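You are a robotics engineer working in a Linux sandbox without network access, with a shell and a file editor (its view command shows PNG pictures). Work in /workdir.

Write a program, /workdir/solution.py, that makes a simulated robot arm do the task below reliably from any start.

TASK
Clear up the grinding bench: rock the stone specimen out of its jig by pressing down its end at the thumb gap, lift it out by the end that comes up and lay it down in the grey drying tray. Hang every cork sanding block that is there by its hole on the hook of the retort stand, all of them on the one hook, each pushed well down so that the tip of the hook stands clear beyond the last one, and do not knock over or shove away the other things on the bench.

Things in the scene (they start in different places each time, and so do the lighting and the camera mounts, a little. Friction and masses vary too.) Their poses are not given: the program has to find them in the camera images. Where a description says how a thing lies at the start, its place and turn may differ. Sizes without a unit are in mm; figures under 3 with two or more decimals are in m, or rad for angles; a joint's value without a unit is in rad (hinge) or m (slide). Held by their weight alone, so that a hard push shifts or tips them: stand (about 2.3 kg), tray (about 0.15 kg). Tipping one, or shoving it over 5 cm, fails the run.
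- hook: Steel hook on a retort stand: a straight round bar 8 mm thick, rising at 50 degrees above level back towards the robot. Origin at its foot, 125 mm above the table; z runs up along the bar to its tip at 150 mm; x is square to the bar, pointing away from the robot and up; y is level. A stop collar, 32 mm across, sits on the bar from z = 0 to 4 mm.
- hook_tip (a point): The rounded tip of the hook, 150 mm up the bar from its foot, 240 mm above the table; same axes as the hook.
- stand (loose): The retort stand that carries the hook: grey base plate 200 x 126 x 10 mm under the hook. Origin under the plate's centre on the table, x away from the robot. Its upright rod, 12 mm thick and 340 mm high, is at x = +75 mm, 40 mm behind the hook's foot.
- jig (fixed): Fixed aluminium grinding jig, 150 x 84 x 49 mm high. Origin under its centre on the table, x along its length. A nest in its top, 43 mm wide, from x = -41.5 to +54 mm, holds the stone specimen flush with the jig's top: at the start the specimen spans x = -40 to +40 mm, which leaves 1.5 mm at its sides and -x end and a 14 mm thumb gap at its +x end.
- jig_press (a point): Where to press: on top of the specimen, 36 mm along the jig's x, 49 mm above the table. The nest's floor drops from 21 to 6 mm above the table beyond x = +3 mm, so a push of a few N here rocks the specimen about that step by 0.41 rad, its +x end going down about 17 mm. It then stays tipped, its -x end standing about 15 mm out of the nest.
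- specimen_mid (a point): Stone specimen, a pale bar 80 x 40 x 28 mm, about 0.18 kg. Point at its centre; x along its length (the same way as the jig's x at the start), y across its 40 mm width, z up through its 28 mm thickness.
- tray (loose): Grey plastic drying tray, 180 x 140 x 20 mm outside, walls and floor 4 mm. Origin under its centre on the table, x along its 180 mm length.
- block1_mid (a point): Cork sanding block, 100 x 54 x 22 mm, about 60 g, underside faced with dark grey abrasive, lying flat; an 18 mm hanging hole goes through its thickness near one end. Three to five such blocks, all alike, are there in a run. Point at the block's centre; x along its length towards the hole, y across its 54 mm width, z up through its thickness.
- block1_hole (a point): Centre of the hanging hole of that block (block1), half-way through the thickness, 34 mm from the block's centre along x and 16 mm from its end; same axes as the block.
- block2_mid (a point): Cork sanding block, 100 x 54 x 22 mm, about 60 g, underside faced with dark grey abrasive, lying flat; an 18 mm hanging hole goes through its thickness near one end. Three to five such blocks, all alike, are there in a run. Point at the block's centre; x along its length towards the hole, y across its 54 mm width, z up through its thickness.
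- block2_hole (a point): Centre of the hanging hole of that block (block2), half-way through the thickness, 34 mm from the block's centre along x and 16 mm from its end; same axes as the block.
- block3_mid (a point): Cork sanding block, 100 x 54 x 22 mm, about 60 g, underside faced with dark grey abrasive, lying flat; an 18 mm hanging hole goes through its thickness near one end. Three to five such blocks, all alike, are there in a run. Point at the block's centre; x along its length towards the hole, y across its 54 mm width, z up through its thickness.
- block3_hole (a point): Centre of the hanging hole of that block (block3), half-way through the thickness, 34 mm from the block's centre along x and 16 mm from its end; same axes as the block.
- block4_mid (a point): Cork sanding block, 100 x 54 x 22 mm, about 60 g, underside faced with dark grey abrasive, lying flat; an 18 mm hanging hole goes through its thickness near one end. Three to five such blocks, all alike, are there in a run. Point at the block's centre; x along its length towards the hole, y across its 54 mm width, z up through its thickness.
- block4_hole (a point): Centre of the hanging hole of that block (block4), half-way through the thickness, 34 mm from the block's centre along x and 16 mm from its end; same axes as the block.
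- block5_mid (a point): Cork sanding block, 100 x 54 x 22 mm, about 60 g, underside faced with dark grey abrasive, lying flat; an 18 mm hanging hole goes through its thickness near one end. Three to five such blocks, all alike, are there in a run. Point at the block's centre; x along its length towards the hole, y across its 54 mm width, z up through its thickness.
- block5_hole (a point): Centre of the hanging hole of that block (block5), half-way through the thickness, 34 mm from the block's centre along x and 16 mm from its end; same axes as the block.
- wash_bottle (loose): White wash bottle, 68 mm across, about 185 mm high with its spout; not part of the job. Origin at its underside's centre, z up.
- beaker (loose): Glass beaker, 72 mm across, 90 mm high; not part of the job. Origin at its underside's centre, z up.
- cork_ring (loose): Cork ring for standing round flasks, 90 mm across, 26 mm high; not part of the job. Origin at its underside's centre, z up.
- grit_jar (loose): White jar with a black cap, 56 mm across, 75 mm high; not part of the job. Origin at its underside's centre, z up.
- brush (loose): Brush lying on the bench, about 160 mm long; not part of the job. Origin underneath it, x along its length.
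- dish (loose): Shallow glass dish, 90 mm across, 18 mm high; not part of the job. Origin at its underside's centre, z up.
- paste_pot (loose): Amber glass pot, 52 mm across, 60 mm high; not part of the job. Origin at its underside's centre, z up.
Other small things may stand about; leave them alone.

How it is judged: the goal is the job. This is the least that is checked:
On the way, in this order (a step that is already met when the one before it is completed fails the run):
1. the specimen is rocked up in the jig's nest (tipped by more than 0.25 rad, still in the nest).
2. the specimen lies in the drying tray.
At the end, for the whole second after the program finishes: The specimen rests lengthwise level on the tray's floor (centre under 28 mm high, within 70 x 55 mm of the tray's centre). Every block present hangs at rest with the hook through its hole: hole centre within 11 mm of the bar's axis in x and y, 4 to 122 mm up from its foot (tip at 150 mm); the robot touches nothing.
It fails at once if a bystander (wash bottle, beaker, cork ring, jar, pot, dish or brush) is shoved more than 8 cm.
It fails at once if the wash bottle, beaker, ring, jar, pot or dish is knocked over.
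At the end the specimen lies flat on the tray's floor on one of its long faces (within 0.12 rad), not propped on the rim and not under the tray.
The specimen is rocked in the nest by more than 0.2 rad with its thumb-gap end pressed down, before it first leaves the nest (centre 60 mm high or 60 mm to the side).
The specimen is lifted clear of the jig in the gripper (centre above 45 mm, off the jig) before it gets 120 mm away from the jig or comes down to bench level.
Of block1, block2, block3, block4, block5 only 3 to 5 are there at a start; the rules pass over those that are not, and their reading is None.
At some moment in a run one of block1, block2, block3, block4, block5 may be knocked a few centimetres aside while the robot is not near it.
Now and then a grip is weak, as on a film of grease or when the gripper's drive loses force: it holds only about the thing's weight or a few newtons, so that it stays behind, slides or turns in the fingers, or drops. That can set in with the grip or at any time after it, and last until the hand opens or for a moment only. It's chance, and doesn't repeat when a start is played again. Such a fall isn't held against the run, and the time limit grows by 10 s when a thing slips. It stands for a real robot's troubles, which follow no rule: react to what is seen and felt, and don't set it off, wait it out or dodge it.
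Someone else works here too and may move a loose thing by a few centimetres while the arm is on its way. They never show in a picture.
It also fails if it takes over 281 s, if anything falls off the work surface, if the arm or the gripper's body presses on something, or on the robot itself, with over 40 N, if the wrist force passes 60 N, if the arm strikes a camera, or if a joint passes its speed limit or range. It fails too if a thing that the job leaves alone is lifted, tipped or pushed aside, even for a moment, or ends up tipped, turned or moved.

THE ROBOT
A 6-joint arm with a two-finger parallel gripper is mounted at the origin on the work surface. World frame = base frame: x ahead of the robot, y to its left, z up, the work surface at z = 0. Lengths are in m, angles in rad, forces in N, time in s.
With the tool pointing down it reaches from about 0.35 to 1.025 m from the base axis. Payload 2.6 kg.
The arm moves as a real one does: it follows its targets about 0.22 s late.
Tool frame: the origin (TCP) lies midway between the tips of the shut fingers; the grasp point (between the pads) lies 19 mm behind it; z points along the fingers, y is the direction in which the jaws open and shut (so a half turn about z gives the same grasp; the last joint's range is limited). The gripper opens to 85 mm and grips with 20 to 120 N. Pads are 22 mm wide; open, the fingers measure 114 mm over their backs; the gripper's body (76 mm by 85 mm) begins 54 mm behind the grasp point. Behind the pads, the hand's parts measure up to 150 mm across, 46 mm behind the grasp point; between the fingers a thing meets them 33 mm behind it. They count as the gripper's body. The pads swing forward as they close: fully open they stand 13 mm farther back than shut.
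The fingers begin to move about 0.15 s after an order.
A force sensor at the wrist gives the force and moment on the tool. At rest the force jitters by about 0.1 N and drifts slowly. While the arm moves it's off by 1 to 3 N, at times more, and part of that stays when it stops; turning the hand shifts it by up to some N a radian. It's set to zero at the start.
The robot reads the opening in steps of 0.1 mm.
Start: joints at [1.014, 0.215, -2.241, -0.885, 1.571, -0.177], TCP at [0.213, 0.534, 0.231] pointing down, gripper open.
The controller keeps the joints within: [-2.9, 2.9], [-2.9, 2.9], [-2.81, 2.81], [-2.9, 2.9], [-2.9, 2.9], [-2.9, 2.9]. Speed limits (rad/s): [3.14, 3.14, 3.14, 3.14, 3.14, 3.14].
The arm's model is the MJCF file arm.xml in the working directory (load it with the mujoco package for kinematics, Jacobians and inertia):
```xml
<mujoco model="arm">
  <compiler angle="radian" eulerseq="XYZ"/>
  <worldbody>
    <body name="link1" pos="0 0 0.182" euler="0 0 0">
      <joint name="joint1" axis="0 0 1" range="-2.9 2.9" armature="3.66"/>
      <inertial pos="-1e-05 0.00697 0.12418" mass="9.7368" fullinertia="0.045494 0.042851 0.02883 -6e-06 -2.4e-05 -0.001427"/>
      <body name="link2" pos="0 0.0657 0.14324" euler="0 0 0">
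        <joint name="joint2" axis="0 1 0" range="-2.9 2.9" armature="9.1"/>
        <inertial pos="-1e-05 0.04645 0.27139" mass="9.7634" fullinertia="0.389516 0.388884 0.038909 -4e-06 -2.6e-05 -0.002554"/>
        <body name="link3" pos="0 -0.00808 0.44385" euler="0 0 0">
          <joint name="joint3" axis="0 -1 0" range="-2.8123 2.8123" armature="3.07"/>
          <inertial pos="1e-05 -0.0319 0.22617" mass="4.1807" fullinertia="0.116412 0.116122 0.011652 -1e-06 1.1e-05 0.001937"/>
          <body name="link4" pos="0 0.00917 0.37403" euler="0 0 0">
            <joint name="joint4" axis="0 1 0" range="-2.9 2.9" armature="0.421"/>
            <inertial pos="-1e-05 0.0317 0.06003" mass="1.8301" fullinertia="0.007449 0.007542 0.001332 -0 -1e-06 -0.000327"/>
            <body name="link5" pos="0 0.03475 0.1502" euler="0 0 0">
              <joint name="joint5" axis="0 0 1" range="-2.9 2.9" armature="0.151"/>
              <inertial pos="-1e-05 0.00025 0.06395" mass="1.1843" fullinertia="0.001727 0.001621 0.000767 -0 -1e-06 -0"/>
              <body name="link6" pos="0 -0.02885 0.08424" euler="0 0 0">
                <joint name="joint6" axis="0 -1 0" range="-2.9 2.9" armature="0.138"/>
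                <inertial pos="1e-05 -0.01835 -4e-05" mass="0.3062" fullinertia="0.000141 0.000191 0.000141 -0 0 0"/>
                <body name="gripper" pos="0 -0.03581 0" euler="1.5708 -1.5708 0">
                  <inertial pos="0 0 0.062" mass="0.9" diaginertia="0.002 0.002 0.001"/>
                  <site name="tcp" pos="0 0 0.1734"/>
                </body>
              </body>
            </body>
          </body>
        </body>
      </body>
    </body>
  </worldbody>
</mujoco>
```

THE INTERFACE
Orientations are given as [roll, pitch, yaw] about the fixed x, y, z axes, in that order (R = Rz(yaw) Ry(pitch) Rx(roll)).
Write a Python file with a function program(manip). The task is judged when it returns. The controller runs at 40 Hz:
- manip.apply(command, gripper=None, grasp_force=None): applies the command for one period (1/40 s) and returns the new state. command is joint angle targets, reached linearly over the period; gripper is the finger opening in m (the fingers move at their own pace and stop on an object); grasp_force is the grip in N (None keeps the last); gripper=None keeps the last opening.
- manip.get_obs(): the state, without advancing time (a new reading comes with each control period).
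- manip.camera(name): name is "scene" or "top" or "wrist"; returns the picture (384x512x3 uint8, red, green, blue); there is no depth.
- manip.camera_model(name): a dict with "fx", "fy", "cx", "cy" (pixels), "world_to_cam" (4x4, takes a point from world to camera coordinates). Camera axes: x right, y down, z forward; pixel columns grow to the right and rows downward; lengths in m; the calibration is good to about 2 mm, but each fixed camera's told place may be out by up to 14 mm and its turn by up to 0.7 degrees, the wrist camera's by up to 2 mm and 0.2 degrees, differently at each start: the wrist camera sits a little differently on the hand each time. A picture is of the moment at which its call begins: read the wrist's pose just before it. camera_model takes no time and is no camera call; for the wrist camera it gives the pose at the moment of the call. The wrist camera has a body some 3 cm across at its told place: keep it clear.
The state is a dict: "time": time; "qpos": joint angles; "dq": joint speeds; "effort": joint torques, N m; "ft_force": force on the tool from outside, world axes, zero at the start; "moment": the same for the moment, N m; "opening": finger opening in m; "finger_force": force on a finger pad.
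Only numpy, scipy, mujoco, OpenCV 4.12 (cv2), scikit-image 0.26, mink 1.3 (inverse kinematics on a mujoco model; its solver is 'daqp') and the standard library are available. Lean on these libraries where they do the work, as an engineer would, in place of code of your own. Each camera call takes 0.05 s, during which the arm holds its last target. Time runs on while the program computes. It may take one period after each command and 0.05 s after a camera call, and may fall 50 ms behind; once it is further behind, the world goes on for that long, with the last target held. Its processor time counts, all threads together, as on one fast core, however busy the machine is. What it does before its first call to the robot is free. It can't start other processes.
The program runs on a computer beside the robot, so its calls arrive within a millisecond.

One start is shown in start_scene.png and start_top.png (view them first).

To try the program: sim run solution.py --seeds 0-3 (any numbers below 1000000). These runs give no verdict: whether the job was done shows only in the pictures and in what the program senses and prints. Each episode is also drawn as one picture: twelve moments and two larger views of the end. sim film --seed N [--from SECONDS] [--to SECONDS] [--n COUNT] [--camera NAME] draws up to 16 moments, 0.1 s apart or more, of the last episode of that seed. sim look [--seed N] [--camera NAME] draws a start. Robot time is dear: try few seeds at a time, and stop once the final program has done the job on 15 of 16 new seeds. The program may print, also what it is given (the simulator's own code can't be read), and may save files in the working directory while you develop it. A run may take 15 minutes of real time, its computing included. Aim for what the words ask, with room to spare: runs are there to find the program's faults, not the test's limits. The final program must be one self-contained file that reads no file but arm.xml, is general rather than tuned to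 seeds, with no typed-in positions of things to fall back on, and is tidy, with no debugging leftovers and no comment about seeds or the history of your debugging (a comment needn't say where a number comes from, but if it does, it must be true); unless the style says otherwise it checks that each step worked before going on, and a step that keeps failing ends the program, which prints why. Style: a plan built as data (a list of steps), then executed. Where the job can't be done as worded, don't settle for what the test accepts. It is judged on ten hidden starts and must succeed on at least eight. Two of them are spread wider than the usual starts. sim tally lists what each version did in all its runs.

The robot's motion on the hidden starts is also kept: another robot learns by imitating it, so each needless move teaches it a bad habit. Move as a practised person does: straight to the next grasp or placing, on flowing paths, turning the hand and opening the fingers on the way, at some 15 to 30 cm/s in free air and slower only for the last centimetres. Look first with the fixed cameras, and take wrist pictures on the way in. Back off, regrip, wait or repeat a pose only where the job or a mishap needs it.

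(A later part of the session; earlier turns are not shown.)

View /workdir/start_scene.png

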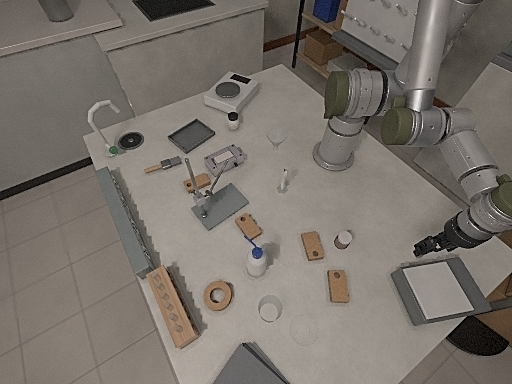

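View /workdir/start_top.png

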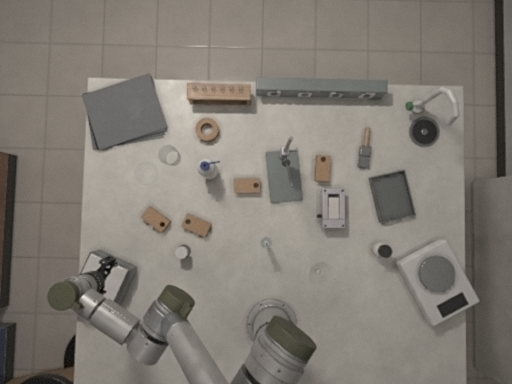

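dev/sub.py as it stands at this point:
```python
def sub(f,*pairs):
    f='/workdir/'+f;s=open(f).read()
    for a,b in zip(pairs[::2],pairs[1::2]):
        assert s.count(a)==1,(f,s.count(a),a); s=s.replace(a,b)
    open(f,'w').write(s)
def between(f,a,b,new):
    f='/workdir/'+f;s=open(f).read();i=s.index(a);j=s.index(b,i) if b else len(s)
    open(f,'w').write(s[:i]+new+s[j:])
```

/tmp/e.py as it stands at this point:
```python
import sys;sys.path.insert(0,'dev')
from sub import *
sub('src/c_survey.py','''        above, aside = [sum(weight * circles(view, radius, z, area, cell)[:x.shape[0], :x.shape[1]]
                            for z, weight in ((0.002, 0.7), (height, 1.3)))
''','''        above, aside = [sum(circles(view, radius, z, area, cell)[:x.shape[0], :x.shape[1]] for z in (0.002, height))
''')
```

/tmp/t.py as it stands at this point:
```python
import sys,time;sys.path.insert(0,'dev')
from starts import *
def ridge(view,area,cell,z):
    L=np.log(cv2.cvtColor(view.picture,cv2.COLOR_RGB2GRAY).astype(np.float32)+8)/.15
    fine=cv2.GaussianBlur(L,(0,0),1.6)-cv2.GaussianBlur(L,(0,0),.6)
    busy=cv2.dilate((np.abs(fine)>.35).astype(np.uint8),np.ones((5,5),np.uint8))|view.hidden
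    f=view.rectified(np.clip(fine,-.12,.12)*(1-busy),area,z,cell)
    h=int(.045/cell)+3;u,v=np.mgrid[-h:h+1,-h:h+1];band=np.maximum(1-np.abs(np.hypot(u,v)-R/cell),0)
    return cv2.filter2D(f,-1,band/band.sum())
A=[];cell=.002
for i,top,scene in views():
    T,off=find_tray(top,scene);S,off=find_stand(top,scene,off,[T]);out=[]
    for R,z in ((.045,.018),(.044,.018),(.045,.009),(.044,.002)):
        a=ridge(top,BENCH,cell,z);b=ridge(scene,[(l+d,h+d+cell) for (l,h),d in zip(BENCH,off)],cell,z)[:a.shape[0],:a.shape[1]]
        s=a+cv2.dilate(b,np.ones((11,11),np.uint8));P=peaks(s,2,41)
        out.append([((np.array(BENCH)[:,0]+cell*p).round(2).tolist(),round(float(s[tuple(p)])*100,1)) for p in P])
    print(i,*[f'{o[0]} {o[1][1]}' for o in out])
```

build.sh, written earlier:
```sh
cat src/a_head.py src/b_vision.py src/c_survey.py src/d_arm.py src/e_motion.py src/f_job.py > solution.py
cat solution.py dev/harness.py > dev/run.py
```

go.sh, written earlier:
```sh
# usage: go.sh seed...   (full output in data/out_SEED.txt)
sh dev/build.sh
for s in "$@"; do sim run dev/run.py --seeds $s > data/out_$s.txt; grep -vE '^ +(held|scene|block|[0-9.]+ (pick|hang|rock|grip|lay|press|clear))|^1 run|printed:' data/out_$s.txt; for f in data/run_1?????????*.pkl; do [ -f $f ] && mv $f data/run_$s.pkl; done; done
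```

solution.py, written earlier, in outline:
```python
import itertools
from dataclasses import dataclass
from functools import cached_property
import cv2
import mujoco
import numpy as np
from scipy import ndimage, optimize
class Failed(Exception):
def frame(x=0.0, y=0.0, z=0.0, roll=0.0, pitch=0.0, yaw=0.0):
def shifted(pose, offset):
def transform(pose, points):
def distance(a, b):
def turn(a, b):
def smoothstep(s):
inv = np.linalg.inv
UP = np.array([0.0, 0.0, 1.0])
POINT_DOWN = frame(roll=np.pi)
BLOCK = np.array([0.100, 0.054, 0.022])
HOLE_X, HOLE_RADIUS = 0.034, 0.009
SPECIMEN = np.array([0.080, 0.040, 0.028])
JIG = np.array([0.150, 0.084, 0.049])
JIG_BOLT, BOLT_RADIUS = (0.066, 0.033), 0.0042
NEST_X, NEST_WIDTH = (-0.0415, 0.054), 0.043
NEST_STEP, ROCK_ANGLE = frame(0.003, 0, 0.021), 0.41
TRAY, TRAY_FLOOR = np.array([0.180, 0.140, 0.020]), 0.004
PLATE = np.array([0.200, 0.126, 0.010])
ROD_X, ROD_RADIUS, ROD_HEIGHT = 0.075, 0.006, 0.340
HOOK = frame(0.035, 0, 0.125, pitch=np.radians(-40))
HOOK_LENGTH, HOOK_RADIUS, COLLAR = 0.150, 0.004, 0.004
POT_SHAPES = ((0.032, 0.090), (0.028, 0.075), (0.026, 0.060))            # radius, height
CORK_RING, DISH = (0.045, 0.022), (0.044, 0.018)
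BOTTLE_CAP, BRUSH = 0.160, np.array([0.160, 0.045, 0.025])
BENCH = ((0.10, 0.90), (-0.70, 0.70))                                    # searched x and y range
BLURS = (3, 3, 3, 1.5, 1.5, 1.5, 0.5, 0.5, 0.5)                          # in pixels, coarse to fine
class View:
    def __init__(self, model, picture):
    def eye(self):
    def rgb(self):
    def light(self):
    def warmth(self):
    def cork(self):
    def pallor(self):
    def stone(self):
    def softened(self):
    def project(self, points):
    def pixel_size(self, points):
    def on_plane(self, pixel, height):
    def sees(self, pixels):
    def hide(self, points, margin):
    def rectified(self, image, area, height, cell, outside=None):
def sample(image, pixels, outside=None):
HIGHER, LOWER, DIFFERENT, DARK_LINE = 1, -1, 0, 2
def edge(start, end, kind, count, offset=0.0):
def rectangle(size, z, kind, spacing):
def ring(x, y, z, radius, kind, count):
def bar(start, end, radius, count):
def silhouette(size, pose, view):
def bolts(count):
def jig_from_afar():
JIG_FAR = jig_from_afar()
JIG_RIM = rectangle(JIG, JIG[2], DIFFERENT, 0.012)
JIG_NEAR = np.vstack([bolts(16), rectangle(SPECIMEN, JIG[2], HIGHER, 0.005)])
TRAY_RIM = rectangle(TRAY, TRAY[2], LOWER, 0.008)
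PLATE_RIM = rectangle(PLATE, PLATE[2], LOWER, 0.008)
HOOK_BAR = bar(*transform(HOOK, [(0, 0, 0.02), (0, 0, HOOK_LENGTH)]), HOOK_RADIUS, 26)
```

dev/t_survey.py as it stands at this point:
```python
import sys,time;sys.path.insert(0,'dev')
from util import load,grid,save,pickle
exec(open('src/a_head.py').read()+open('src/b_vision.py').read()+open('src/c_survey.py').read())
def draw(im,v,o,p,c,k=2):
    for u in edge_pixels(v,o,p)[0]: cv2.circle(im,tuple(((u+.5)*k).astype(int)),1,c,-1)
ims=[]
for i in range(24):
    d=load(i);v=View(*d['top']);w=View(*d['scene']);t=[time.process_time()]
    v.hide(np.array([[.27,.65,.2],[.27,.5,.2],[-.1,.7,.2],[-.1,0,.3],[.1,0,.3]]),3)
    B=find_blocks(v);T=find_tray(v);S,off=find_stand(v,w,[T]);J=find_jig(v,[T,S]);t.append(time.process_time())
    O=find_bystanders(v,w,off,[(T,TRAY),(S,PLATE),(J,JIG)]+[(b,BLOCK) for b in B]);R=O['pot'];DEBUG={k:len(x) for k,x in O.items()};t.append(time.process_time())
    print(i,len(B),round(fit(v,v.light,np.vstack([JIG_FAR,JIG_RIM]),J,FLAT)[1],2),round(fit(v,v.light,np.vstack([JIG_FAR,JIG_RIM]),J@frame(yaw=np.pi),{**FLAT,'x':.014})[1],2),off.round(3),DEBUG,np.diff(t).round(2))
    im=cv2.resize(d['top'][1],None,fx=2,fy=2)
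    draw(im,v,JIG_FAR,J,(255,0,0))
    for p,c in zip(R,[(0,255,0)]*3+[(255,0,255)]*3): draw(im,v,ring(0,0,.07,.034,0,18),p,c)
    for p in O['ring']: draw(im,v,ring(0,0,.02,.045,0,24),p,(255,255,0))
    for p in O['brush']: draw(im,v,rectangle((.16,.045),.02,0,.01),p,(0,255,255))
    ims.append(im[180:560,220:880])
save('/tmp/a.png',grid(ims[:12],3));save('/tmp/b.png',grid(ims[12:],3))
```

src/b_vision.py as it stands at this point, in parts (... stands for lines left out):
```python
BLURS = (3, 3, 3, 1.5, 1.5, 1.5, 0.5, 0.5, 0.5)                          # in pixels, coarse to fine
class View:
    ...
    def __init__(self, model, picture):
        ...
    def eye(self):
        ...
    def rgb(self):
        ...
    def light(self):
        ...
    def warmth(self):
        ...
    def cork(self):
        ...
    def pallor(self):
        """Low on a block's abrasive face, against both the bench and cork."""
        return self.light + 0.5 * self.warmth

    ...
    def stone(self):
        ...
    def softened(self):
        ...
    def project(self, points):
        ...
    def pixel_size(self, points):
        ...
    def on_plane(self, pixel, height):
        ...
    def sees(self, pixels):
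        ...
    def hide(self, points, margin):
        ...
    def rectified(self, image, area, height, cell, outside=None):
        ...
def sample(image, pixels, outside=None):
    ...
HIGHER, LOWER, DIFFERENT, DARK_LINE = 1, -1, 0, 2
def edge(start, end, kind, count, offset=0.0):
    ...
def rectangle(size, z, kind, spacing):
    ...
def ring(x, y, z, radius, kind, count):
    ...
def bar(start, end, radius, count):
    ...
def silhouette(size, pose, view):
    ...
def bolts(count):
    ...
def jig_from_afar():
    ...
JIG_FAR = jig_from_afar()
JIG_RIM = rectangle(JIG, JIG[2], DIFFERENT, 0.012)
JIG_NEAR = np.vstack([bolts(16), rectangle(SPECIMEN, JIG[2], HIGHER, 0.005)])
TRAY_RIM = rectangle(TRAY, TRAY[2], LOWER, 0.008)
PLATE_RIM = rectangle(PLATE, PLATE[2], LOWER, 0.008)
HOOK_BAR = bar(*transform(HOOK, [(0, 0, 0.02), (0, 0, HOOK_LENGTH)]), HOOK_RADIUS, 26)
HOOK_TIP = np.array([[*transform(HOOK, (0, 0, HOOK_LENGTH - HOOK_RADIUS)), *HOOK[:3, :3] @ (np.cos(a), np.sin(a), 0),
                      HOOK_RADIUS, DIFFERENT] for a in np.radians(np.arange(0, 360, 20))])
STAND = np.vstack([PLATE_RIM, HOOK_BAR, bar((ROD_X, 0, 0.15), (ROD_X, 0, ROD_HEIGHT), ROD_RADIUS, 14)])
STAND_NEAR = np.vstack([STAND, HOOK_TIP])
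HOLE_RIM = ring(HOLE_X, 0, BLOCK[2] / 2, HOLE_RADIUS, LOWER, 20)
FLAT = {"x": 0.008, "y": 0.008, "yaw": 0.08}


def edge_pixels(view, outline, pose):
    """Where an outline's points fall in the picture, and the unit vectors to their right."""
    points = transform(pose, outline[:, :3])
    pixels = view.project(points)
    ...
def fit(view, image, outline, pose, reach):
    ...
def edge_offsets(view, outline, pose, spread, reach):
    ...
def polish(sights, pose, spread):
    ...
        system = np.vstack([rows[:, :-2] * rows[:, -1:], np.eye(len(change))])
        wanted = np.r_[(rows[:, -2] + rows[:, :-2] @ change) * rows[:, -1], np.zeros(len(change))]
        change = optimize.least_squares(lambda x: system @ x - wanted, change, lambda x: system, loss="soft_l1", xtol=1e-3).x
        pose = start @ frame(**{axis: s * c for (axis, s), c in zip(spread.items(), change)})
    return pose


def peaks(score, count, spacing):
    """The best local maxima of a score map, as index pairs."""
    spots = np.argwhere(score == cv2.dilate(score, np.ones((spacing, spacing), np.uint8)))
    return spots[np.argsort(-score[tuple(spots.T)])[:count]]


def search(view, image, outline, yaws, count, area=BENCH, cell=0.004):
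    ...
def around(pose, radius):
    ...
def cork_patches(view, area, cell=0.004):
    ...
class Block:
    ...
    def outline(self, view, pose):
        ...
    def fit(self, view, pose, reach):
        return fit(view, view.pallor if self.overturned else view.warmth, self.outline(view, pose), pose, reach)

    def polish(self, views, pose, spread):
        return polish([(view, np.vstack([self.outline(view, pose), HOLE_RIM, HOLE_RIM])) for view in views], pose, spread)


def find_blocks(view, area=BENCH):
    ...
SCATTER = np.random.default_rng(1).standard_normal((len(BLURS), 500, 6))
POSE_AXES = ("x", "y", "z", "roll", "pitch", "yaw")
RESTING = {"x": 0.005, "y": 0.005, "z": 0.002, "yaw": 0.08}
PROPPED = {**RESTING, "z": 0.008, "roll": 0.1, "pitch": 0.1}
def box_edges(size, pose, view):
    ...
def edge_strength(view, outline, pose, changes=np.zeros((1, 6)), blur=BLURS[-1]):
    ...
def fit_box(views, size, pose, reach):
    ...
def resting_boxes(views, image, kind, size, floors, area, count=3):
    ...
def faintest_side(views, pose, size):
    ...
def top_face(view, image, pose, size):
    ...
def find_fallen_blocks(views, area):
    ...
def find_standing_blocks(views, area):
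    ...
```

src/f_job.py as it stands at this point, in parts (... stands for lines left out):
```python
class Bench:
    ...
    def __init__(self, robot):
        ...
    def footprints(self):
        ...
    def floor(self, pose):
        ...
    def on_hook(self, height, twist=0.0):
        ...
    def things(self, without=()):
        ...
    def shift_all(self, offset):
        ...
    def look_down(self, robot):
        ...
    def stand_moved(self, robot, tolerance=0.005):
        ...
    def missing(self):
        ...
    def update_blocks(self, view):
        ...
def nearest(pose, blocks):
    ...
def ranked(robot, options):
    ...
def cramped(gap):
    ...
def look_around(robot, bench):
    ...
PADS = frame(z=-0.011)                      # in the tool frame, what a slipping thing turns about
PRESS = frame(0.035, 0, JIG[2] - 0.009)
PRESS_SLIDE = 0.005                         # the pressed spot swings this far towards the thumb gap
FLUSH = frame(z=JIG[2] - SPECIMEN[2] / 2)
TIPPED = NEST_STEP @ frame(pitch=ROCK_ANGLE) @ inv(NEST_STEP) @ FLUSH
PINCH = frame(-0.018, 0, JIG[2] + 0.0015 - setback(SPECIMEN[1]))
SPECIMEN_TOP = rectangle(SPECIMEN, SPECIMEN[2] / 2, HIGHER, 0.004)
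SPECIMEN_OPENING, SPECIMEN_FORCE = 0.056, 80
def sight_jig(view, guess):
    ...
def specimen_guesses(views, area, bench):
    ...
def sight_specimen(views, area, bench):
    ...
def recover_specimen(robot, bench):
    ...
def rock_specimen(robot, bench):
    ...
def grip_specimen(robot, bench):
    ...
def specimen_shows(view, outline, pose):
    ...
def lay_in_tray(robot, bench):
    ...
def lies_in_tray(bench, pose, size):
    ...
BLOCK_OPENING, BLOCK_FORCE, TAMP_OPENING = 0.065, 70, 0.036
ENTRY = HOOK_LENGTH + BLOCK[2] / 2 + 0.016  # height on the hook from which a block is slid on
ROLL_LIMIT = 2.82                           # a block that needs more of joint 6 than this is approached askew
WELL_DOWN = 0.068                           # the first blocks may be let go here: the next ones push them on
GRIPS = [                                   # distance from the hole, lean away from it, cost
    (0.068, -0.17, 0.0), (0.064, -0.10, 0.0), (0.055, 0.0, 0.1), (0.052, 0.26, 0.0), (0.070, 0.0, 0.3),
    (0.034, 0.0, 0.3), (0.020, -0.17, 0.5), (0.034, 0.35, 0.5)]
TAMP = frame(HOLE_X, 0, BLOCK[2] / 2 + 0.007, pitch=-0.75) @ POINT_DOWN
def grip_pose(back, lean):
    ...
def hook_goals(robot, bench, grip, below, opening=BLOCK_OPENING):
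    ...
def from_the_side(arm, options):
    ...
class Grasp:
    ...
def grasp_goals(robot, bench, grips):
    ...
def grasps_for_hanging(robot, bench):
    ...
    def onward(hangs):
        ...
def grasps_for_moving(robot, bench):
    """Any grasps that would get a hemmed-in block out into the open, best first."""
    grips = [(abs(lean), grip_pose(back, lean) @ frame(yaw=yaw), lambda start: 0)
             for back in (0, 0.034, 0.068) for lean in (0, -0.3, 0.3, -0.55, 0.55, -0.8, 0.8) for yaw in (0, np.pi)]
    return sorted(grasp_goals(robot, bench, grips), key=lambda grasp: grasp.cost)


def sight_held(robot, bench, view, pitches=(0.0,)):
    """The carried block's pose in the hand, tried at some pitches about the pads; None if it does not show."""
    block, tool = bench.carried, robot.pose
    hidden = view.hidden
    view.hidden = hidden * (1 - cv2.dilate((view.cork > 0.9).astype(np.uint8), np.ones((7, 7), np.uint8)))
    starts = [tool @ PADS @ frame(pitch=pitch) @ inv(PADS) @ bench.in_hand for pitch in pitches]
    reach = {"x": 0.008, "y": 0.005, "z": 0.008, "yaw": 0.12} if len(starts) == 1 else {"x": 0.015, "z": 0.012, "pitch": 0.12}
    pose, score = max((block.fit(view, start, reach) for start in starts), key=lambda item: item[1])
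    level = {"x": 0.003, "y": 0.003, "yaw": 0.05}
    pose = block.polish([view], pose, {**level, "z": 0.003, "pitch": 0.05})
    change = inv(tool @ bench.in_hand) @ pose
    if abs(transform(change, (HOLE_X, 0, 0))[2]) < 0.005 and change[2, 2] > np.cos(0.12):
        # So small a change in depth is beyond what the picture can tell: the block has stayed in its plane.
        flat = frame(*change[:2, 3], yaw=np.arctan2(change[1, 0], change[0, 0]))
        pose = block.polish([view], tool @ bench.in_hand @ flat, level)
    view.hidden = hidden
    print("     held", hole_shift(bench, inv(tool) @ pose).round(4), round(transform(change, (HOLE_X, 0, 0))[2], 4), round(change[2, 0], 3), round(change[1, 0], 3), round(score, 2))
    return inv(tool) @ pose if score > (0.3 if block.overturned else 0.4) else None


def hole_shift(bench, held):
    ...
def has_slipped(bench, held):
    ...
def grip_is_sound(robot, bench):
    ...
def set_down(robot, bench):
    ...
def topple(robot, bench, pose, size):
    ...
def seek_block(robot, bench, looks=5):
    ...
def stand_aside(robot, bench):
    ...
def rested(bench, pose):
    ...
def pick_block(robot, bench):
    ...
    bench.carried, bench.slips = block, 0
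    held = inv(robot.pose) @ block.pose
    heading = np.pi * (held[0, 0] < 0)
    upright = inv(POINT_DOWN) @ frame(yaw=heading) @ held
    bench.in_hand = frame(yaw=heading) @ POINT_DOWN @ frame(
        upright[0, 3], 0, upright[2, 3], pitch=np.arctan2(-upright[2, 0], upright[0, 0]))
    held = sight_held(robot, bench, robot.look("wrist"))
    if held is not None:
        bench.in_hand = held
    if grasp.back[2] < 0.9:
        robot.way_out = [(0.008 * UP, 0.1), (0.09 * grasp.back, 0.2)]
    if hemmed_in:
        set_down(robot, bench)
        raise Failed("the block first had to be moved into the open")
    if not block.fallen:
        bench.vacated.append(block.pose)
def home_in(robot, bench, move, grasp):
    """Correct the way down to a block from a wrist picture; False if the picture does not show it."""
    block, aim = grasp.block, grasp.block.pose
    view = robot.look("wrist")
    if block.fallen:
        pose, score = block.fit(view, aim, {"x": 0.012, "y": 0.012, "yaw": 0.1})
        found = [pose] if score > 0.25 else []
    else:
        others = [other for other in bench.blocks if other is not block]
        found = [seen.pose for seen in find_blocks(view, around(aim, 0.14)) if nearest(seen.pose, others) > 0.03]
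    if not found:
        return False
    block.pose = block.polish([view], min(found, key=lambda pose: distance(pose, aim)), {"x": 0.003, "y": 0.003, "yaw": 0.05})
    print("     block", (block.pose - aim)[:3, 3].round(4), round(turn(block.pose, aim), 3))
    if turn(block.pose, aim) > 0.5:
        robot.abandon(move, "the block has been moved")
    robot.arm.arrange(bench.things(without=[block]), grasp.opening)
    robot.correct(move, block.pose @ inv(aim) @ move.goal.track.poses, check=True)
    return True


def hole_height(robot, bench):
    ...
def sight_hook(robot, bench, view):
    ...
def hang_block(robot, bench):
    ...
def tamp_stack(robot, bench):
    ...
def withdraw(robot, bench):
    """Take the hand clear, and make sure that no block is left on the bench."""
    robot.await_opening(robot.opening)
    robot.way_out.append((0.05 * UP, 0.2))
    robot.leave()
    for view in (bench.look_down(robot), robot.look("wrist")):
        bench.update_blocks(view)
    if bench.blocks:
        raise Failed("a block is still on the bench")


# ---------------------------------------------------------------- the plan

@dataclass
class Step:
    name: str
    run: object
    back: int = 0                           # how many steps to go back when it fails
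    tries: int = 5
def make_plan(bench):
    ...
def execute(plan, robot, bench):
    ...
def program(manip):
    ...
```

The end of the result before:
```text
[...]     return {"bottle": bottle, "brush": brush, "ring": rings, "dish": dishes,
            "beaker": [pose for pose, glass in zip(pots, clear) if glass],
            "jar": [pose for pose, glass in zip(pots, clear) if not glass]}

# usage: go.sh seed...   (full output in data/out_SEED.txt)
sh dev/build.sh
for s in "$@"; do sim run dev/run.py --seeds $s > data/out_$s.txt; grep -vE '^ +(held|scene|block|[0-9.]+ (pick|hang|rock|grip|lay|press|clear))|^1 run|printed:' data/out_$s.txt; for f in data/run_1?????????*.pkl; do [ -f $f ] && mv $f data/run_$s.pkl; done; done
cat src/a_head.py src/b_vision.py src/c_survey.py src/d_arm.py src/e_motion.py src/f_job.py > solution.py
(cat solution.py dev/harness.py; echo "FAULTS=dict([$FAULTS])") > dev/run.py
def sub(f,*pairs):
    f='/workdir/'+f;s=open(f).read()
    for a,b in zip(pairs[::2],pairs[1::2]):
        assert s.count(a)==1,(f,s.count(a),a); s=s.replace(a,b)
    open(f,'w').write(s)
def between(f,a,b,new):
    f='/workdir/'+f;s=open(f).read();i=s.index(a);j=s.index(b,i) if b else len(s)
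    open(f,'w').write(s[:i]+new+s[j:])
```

```bash
cd /workdir && cat > /tmp/e.py <<'EOF'
import sys; sys.path.insert(0,'dev')
from sub import *
sub('src/b_vision.py',
'''        return self.light + 0.5 * self.warmth
''','''        return 0.25 * self.light + 3 * np.clip(self.warmth, -2, 2)
''',
'''        """Low on a block's abrasive face, against both the bench and cork."""''',
'''        """Low on a block's bluish abrasive face, against cork, the bench and shadows on it."""''',
'''        return fit(view, view.pallor if self.overturned else view.warmth, self.outline(view, pose), pose, reach)
''','''        if self.overturned:
            return fit(view, view.pallor, np.vstack([self.outline(view, pose), HOLE_RIM, HOLE_RIM]), pose, reach)
        return fit(view, view.warmth, self.outline(view, pose), pose, reach)
''',
'HOLE_RADIUS, LOWER, 20)','HOLE_RADIUS, LOWER, 20)\nHOLE_EDGE = ring(HOLE_X, 0, BLOCK[2] / 2, HOLE_RADIUS, DIFFERENT, 40)')
sub('src/b_vision.py','np.vstack([self.outline(view, pose), HOLE_RIM, HOLE_RIM]), pose, reach)','np.vstack([self.outline(view, pose), HOLE_EDGE]), pose, reach)',
'np.vstack([self.outline(view, pose), HOLE_RIM, HOLE_RIM])) for view','np.vstack([self.outline(view, pose), HOLE_EDGE])) for view')
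sub('src/f_job.py',
'{"x": 0.012, "y": 0.012, "yaw": 0.1})','{"x": 0.008, "y": 0.008, "yaw": 0.06})',
'''    starts = [tool @ PADS @ frame(pitch=pitch) @ inv(PADS) @ bench.in_hand for pitch in pitches]
    reach = {"x": 0.008, "y": 0.005, "z": 0.008, "yaw": 0.12} if len(starts) == 1 else {"x": 0.015, "z": 0.012, "pitch": 0.12}
    pose, score = max((block.fit(view, start, reach) for start in starts), key=lambda item: item[1])
''','''    starts = [tool @ bench.in_hand]
    if len(pitches):
        turned = [tool @ PADS @ frame(pitch=pitch) @ inv(PADS) @ bench.in_hand for pitch in pitches]
        starts.append(best_of(block.fit(view, start, {"x": 0.015, "z": 0.012, "pitch": 0.12}) for start in turned)[0])
    pose, score = best_of(block.fit(view, start, {"x": 0.008, "y": 0.005, "z": 0.008, "yaw": 0.12}) for start in starts)
''',
'def sight_held(robot, bench, view, pitches=(0.0,)):\n    """The carried block\'s pose in the hand, tried at some pitches about the pads; None if it does not show."""',
'def sight_held(robot, bench, view, pitches=()):\n    """The carried block\'s pose in the hand, also tried at some pitches about the pads; None if it does not show."""',
'''    if held is not None:
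        bench.in_hand = held
    if grasp.back''','''    if held is not None and abs(hole_shift(bench, held)[2]) < 0.005:        # it still lies where it was gripped
        bench.in_hand = held
    if grasp.back''',
'tries: int = 5','tries: int = 8')
sub('src/b_vision.py','def peaks(score','def best_of(fits):\n    """The (pose, score) pair with the highest score."""\n    return max(fits, key=lambda item: item[1])\n\n\ndef peaks(score')
EOF
python /tmp/e.py; sh dev/build.sh; export OMP_NUM_THREADS=1 OPENBLAS_NUM_THREADS=1; cat dev/t_fallen.py; cat dev/t_spec.py; cat dev/harness.py; ls data
```

```text
import sys,pickle,time;sys.path.insert(0,'dev');sys.path.insert(0,'.')
from util import grid,save
from solution import *
D=[d for s in sys.argv[1:] for d in pickle.load(open(f'data/drops_{s}.pkl','rb'))]
def mk(d):
    v=View.__new__(View);v.__dict__.update(d);return v
ims=[]
for d in D:
    V=[mk(v) for v in d['views'][:-2]];t=time.process_time();area=around(frame(*d['here']),.2)
    if d['kind']=='block':
        R=[(0,0,b.overturned,b.pose,BLOCK) for b in find_fallen_blocks(V,area)];print('standing',[(p[:3,3],z) for p,z in find_standing_blocks(V,area)])
    else:
        b=Bench.__new__(Bench);b.jig,b.tray,b.stand=d['jig'],d['tray'],d['stand']
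        w=sight_specimen(V,area,b);print(w if isinstance(w,str) else '')
        R=[] if isinstance(w,str) else [(0,0,0,*w)]
    print(d['kind'],d['here'].round(3),round(time.process_time()-t,2))
    U=[]
    for r in R:
        if all(distance(r[3],u[3])>.02 or turn(r[3],u[3])>.3 for u in U): U.append(r)
    for s,h,c,p,z in U[:6]: print('   ',round(s,2),round(h,2),c,p[:3,3].round(3),p[2,:3].round(2),z)
    for v in V[-1:]:
        im=cv2.resize(v.picture,None,fx=1.25,fy=1.25)
        for (s,h,c,p,z),col in zip(U,[(0,255,0),(255,255,0),(255,0,0)]):
            for u in edge_pixels(v,box_edges(z,p,v),p)[0]: cv2.circle(im,tuple(((u+.5)*1.25).astype(int).tolist()),1,col,-1)
        ims.append(im[:380])
save('/tmp/a.png',grid(ims,3))
import sys,pickle,time;sys.path.insert(0,'dev');sys.path.insert(0,'.')
from util import grid,save
from solution import *
arm=Arm()
log,pics=pickle.load(open('data/run_13f.pkl','rb'))
def view(t):
    p=min((p for p in pics if p['name']=='wrist'),key=lambda p:abs(p['obs']['time']-t));v=View(p['model'],p['im'])
    for h,c in finger_boxes(p['obs']['opening']): v.hide(transform(arm.pose(p['obs']['qpos']),box_corners(h,c)),2)
    return v
def mk(d):
    v=View.__new__(View);v.__dict__.update(d);return v
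def bench(d):
    b=Bench.__new__(Bench);b.jig,b.tray,b.stand=d['jig'],d['tray'],d['stand'];return b
d13=pickle.load(open('data/drops_13a.pkl','rb'))[0]
cases=[(f'13f {ts} want {w}',[view(t) for t in ts],around(frame(.53,-.15),.22),bench(d13)) for ts,w in (((10.2,11.2),'.60 -.13'),((10.2,11.2,12.2),'.60 -.13'),((15.9,17.4,18.6),'.60 -.13'),((25.7,27),'.51 -.125'),((25.7,27,28.3),'.51 -.125'),((28.3,30,31.6),'.51 -.125'),((40,41.3),'.47 -.13'))]
for s in ('5','6','13a','22a'):
    d=pickle.load(open(f'data/drops_{s}.pkl','rb'))[0]
    cases.append((s,[mk(v) for v in d['views'][:-2]],around(frame(*d['here']),.22),bench(d)))
for name,V,area,b in cases:
    print(name);t=time.process_time()
    if len(sys.argv)>1:
        R=[]
        for n,p,z,r in specimen_guesses(V,area,b):
            p,s=fit_box(V,z,p,r);R.append((round(s,2),n,p[:3,3].round(3),z,[(round(float(np.std(top_face(v,v.light,p,z))),2),round(float(np.median(top_face(v,v.warmth,p,z))),2)) for v in V]))
        for r in sorted(R,key=lambda r:-r[0])[:5]: print('   ',*r)
    else: sight_specimen(V,area,b)
for ts in ((48.4,49.9,51.2),(49.9,51.2,53.2)):
    V=[view(t) for t in ts];area=around(frame(.48,.2),.22)
    for p in resting_boxes(V,V[-1].pallor,LOWER,BLOCK,(.003,.02),area) if len(sys.argv)>1 else []:
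        q,s=fit_box(V,BLOCK,p,PROPPED);print(p[:3,3].round(3),q[:3,3].round(3),round(s,2),[[round(edge_strength(v,HOLE_RIM,e)[0],2) for v in V] for e in (q,q@frame(yaw=np.pi))])
    print([(b.pose[:3,3],b.overturned) for b in find_fallen_blocks(V,area)])


# ---- development harness
import pickle, time, traceback, os
_program = program
class Rec:
    def __init__(s, m): s.m=m; s.log=[]; s.pics=[]
    n=0;t0=None;g=0.085
    def apply(s, q, **k):
        if k.get('gripper') is not None: s.g=k['gripper']
        t=s.m.get_obs()['time']
        if k.get('grasp_force'): s.n+=1; s.t0=t
        if s.n in FAULTS and s.g==0:
            a,b,w=FAULTS[s.n]
            if a+.3<t-s.t0<a+b and s.m.get_obs()['finger_force']<.2: FAULTS[s.n]=a,b,w=a,t-s.t0-a-.001,w
            if a<t-s.t0<a+b: k=dict(k,gripper=w)
            elif a+b<=t-s.t0<a+b+.3: k=dict(k,gripper=0.0)
        o=s.m.apply(q, **k); s.log.append((np.array(q),k,o)); return o
    def get_obs(s): return s.m.get_obs()
    def camera_model(s,n): s.cm=s.m.camera_model(n); s.o=s.m.get_obs(); return s.cm
    def camera(s,n):
        im=s.m.camera(n); s.pics.append(dict(name=n,model=s.cm,im=im,obs=s.o,fits=[])); return im
_fit=fit
def fit(view,image,outline,pose,reach):
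    r=_fit(view,image,outline,pose,reach)
    for p in REC.pics[-3:]:
        if p['im'] is view.picture: p['fits'].append((outline,pose,r[0],r[1],reach)); p['hidden']=view.hidden
    return r
def program(manip):
    global REC
    REC=Rec(manip); np.set_printoptions(suppress=True)
    try: _program(REC)
    except Exception: traceback.print_exc(limit=-3,file=__import__('sys').stdout)
    finally: pickle.dump((REC.log,REC.pics),open(f'data/run_{time.time_ns()}.pkl','wb'))
drops_13a.pkl
drops_22a.pkl
drops_5.pkl
drops_6.pkl
out_100.txt
out_101.txt
out_102.txt
out_103.txt
out_104.txt
out_105.txt
out_13.txt
out_17.txt
out_3.txt
out_7.txt
peek.pkl
poses.pkl
run_1.pkl
run_100.pkl
run_101.pkl
run_102.pkl
run_102f.pkl
run_103.pkl
run_104.pkl
run_105.pkl
run_13.pkl
run_13f.pkl
run_17.pkl
run_2.pkl
run_22.pkl
run_3.pkl
run_4.pkl
run_5.pkl
run_6.pkl
run_7.pkl
start_0.pkl
start_1.pkl
start_10.pkl
start_11.pkl
start_12.pkl
start_13.pkl
start_14.pkl
start_15.pkl
start_16.pkl
start_17.pkl
start_18.pkl
start_19.pkl
start_2.pkl
start_20.pkl
start_21.pkl
start_22.pkl
start_23.pkl
start_3.pkl
start_4.pkl
start_5.pkl
start_6.pkl
start_7.pkl
start_8.pkl
start_9.pkl
```

```bash
cd /workdir && export OMP_NUM_THREADS=1 OPENBLAS_NUM_THREADS=1; python dev/t_fallen.py 5 6 13a 22a | grep -v '^ *specimen'; python dev/t_spec.py | tail -3
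```

View /tmp/a.png

```text

    0 0 0 [ 0.476 -0.307  0.014] [ 0. -0.  1.] [0.08  0.04  0.028]
standing []
block [ 0.495 -0.025  0.195] 2.41
    0 0 False [ 0.513 -0.019  0.01 ] [-0.02 -0.02  1.  ] [0.1   0.054 0.022]
    0 0 False [ 0.603 -0.196  0.012] [0.   0.05 1.  ] [0.1   0.054 0.022]
standing []
block [0.548 0.118 0.321] 1.97
    0 0 False [0.587 0.12  0.019] [0.05 0.09 0.99] [0.1   0.054 0.022]
standing []
block [0.42  0.303 0.164] 1.59
    0 0 False [0.528 0.349 0.01 ] [ 0.05 -0.08  1.  ] [0.1   0.054 0.022]
    0 0 False [0.416 0.298 0.011] [ 0.03 -0.02  1.  ] [0.1   0.054 0.022]
standing []
block [ 0.441 -0.083  0.272] 1.11
    0 0 False [ 0.419 -0.126  0.01 ] [0.1  0.01 0.99] [0.1   0.054 0.022]
standing []
block [0.535 0.253 0.266] 1.57
    0 0 False [0.587 0.12  0.022] [ 0.07 -0.1   0.99] [0.1   0.054 0.022]
    0 0 False [0.526 0.255 0.012] [ 0.03 -0.08  1.  ] [0.1   0.054 0.022]
    0 0 False [0.528 0.352 0.007] [-0.03 -0.2   0.98] [0.1   0.054 0.022]
flat
standing []
block [ 0.505 -0.027  0.175] 1.37
    0 0 False [ 0.514 -0.009  0.012] [0.01 0.1  0.99] [0.1   0.054 0.022]
standing []
block [0.481 0.244 0.142] 1.6
    0 0 False [0.468 0.212 0.013] [ 0.04 -0.07  1.  ] [0.1   0.054 0.022]
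    0 0 False [0.509 0.393 0.013] [-0.01 -0.04  1.  ] [0.1   0.054 0.022]
standing []
block [0.537 0.094 0.212] 1.68
    0 0 False [0.568 0.086 0.022] [ 0.06 -0.04  1.  ] [0.1   0.054 0.022]
    0 0 False [0.47  0.212 0.014] [ 0.02 -0.03  1.  ] [0.1   0.054 0.022]
standing []
block [0.488 0.188 0.188] 1.92
    0 0 False [0.567 0.085 0.022] [ 0.   -0.09  1.  ] [0.1   0.054 0.022]
    0 0 False [0.509 0.393 0.013] [ 0.   -0.05  1.  ] [0.1   0.054 0.022]
    0 0 False [0.497 0.175 0.013] [ 0.05 -0.11  0.99] [0.1   0.054 0.022]
flat
standing []
block [0.442 0.206 0.231] 1.54
    0 0 False [0.395 0.179 0.014] [-0.   -0.07  1.  ] [0.1   0.054 0.022]

    0 0 0 [ 0.431 -0.274  0.041] [ 0.83 -0.    0.56] [0.08  0.04  0.028]
     specimen [(0.27, [0.431, -0.274, 0.041]), (0.21, [0.443, -0.275, 0.041]), (0.15, 'lost')]
[(array([0.4471, 0.2124, 0.0113]), False)]
[(array([0.4479, 0.212 , 0.0122]), False), (array([0.436 , 0.3921, 0.0276]), False)]
```

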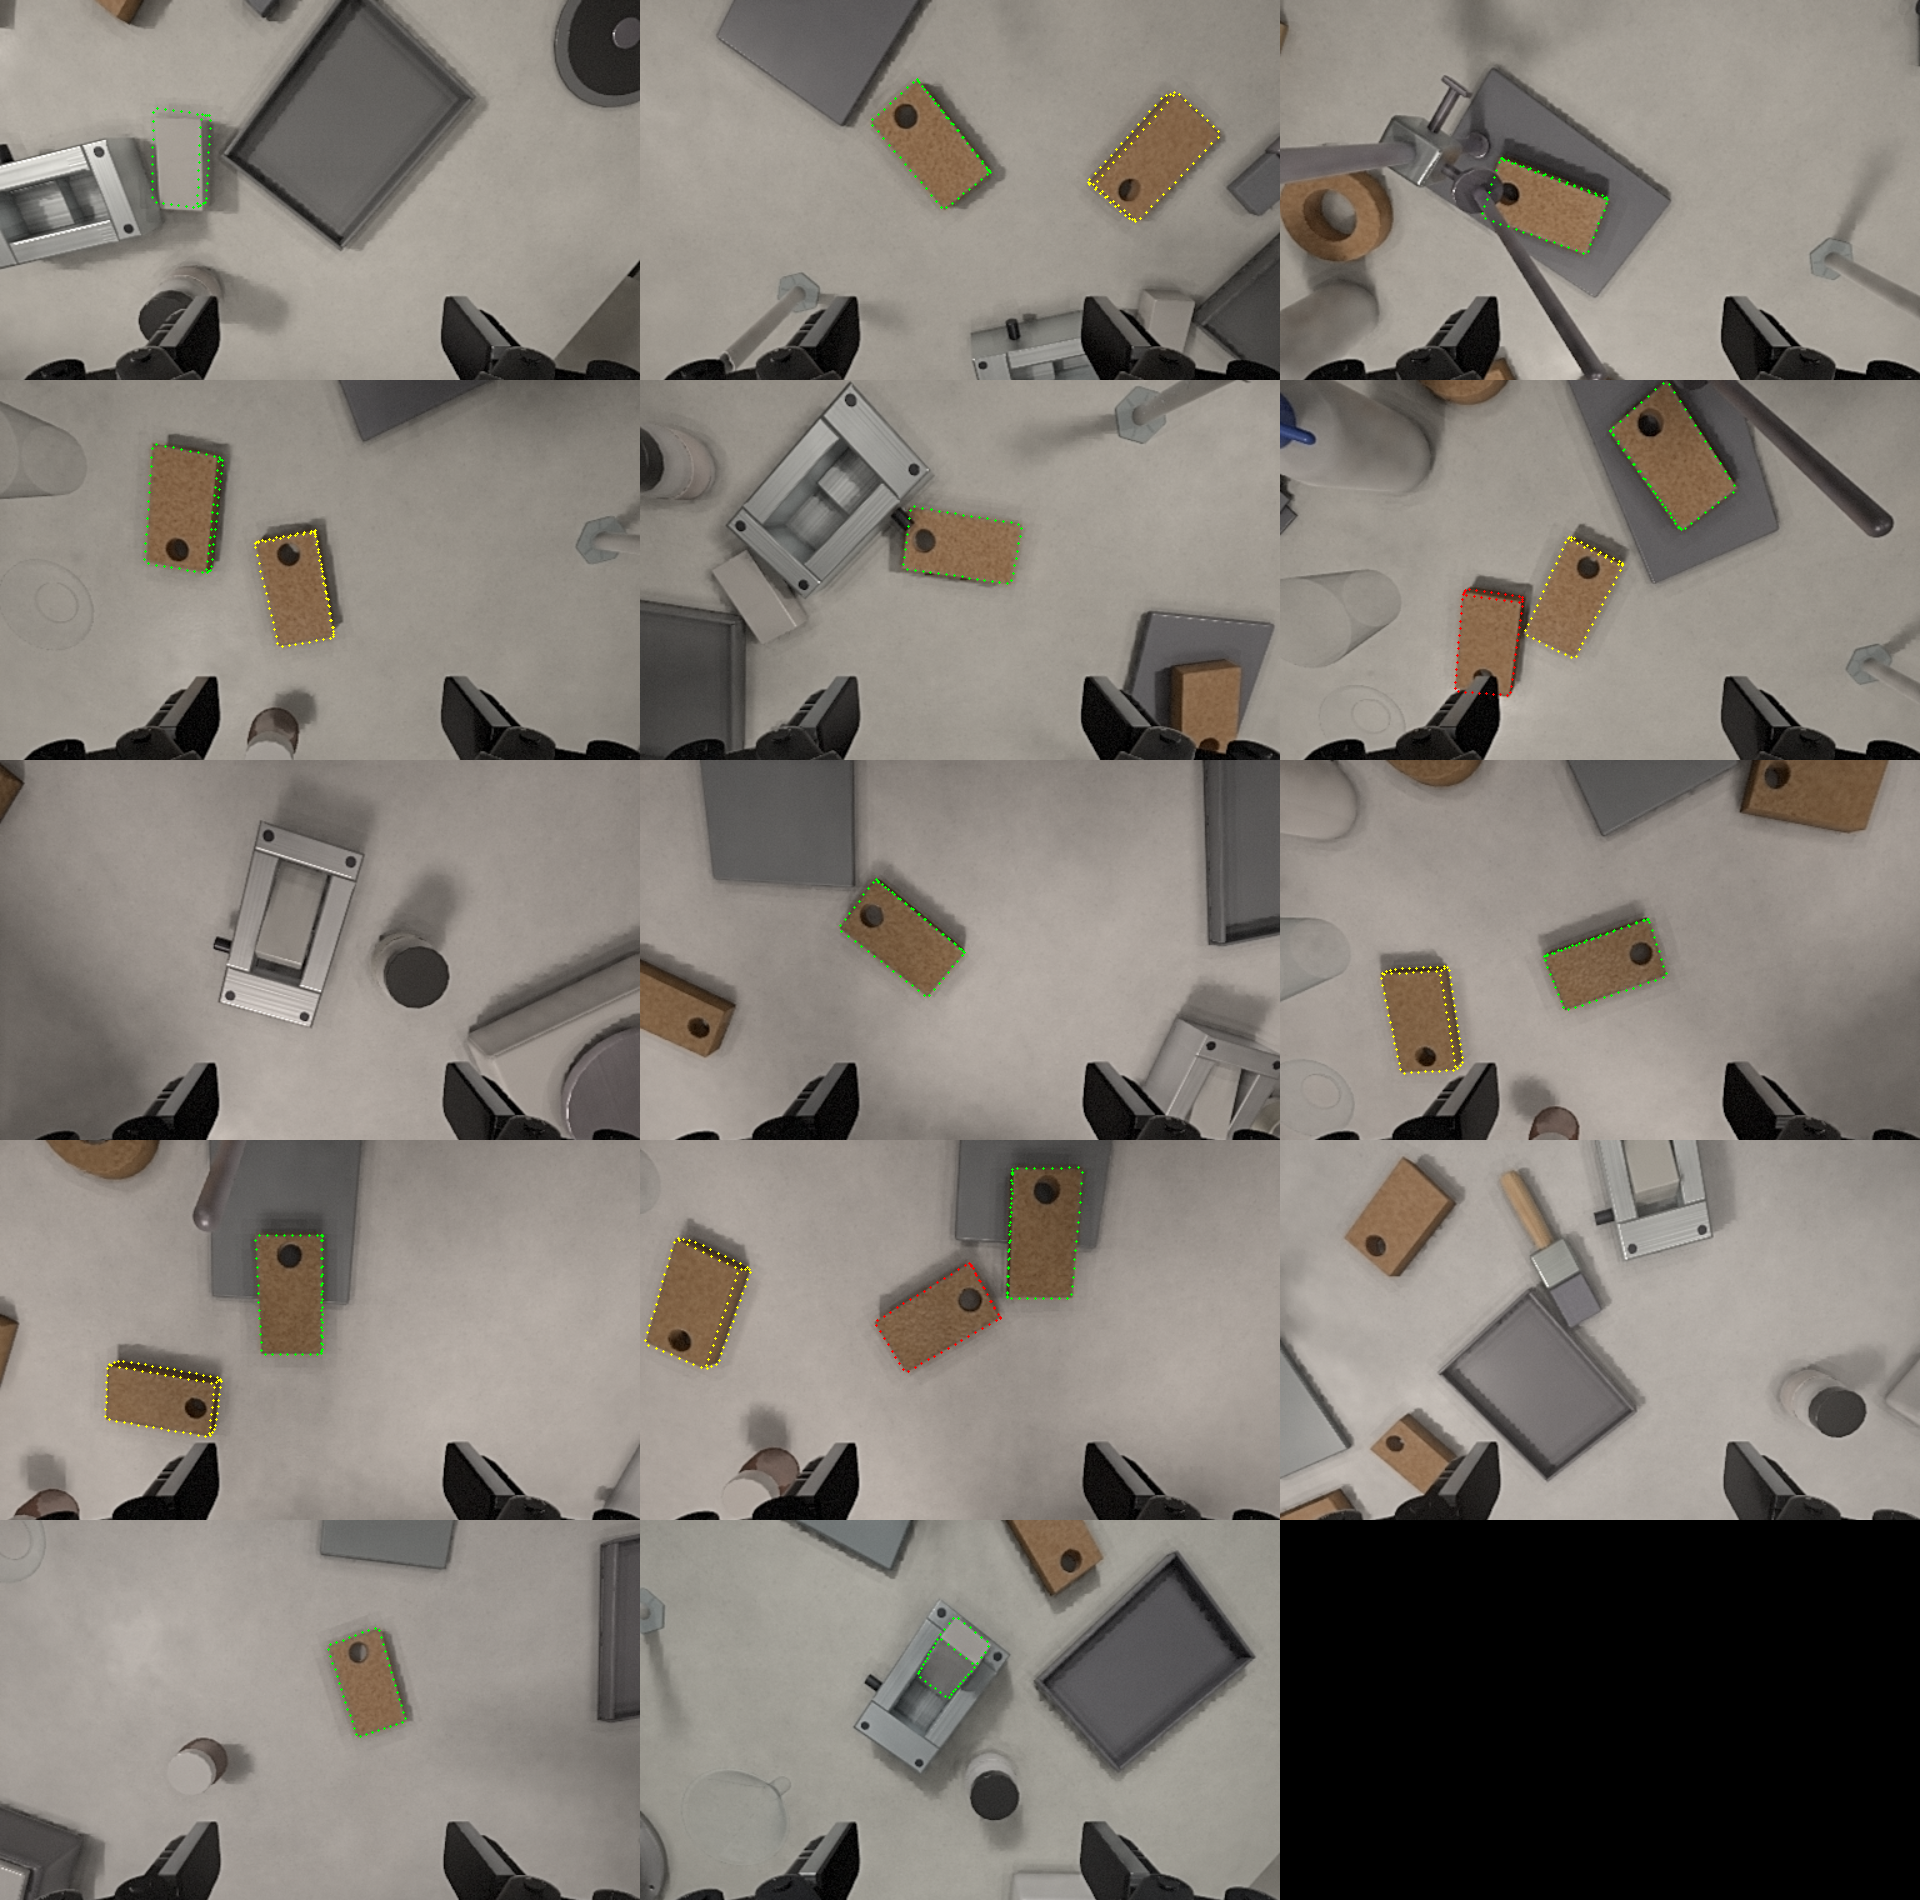

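```bash
cd /workdir && export OMP_NUM_THREADS=1 OPENBLAS_NUM_THREADS=1; cat > /tmp/t.py <<'EOF'
import sys,pickle,time;sys.path.insert(0,'dev');sys.path.insert(0,'.')
from solution import *
arm=Arm()
for f in ('13f','102f'):
    log,pics=pickle.load(open(f'data/run_{f}.pkl','rb'))
    W=[p for p in pics if p['name']=='wrist' and p['obs']['opening']>.074 and np.abs(p['obs']['dq']).max()<.1 and p['obs']['time']>20]
    def view(p):
        v=View(p['model'],p['im'])
        for h,c in finger_boxes(p['obs']['opening']): v.hide(transform(arm.pose(p['obs']['qpos']),box_corners(h,c)),2)
        return v
    for a,b in zip(W,W[1:]):
        if b['obs']['time']-a['obs']['time']<3:
            V=[view(a),view(b)];c=arm.pose(b['obs']['qpos'])
            print(f,round(b['obs']['time'],1),[(x.pose[:3,3].round(3),x.overturned) for x in find_fallen_blocks(V,around(c,.22))])
EOF
python /tmp/t.py; FAULTS="(5,(2.9,0.3,0.056))" sh dev/go.sh 102
```

```text
13f 28.3 [(array([0.451, 0.036, 0.013]), False)]
13f 30.0 []
13f 31.6 []
13f 33.5 [(array([0.452, 0.036, 0.011]), False), (array([ 0.675, -0.11 ,  0.011]), False)]
13f 51.2 [(array([0.447, 0.212, 0.011]), False)]
13f 53.2 [(array([0.449, 0.213, 0.013]), False)]
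13f 55.4 [(array([0.448, 0.212, 0.01 ]), False), (array([0.339, 0.145, 0.01 ]), True)]
102f 43.5 [(array([ 0.513, -0.003,  0.009]), True)]
102f 57.5 [(array([0.562, 0.041, 0.019]), True)]
seed 102: ran (62.28 s, 3.62 s of it while the program computed)
  peaks (forces smoothed over 0.04 s; joint_speed as a share of its limit): {'wrist_N': 14.64, 'joint_speed': 0.64}; upsets: ['tray was moved 26 mm at 3.6 s', 'block3 knocked at 10.8 s']
         specimen held 0.47 [0.38 0.34]
         laid 0.64 [-0.006 -0.002  0.018]
         gap 0.0148 False 1
         hook [ 0.0033 -0.0056  0.    ] 0.49 0.58
         hung 0.0688 0.015 False 1 [-0.2   0.95 -2.39 -2.3   1.64 -0.12]
         gap 0.04 False 1
         hung 0.0643 0.037 False 1 [-0.2   0.97 -2.38 -2.3   1.64 -0.14]
         gap 0.026 False 1
         hung 0.0674 0.059 False 1 [-0.2   0.96 -2.39 -2.3   1.64 -0.13]
         gap 0.04 False 1
    38.6 s, hang block 4: it slipped out of the fingers
         fallen []
         fallen [([0.513, 0.344, 0.015], [0.0, 0.02], False), ([0.544, 0.052, 0.015], [0.05, 0.01], False)]
         gap 0.0194 False 1
         hung 0.0823 0.081 False -1 [-0.22  0.82 -1.19  2.1  -1.64  2.78]
         gap 0.0143 False 1
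         hung 0.1051 0.103 False 1 [-0.18  1.08 -2.44 -2.64  1.64  0.16]
    Done: the specimen is in the tray and 5 blocks are on the hook.
seed 102 drawn, picture: /workdir/pics/film_54_102.png
```

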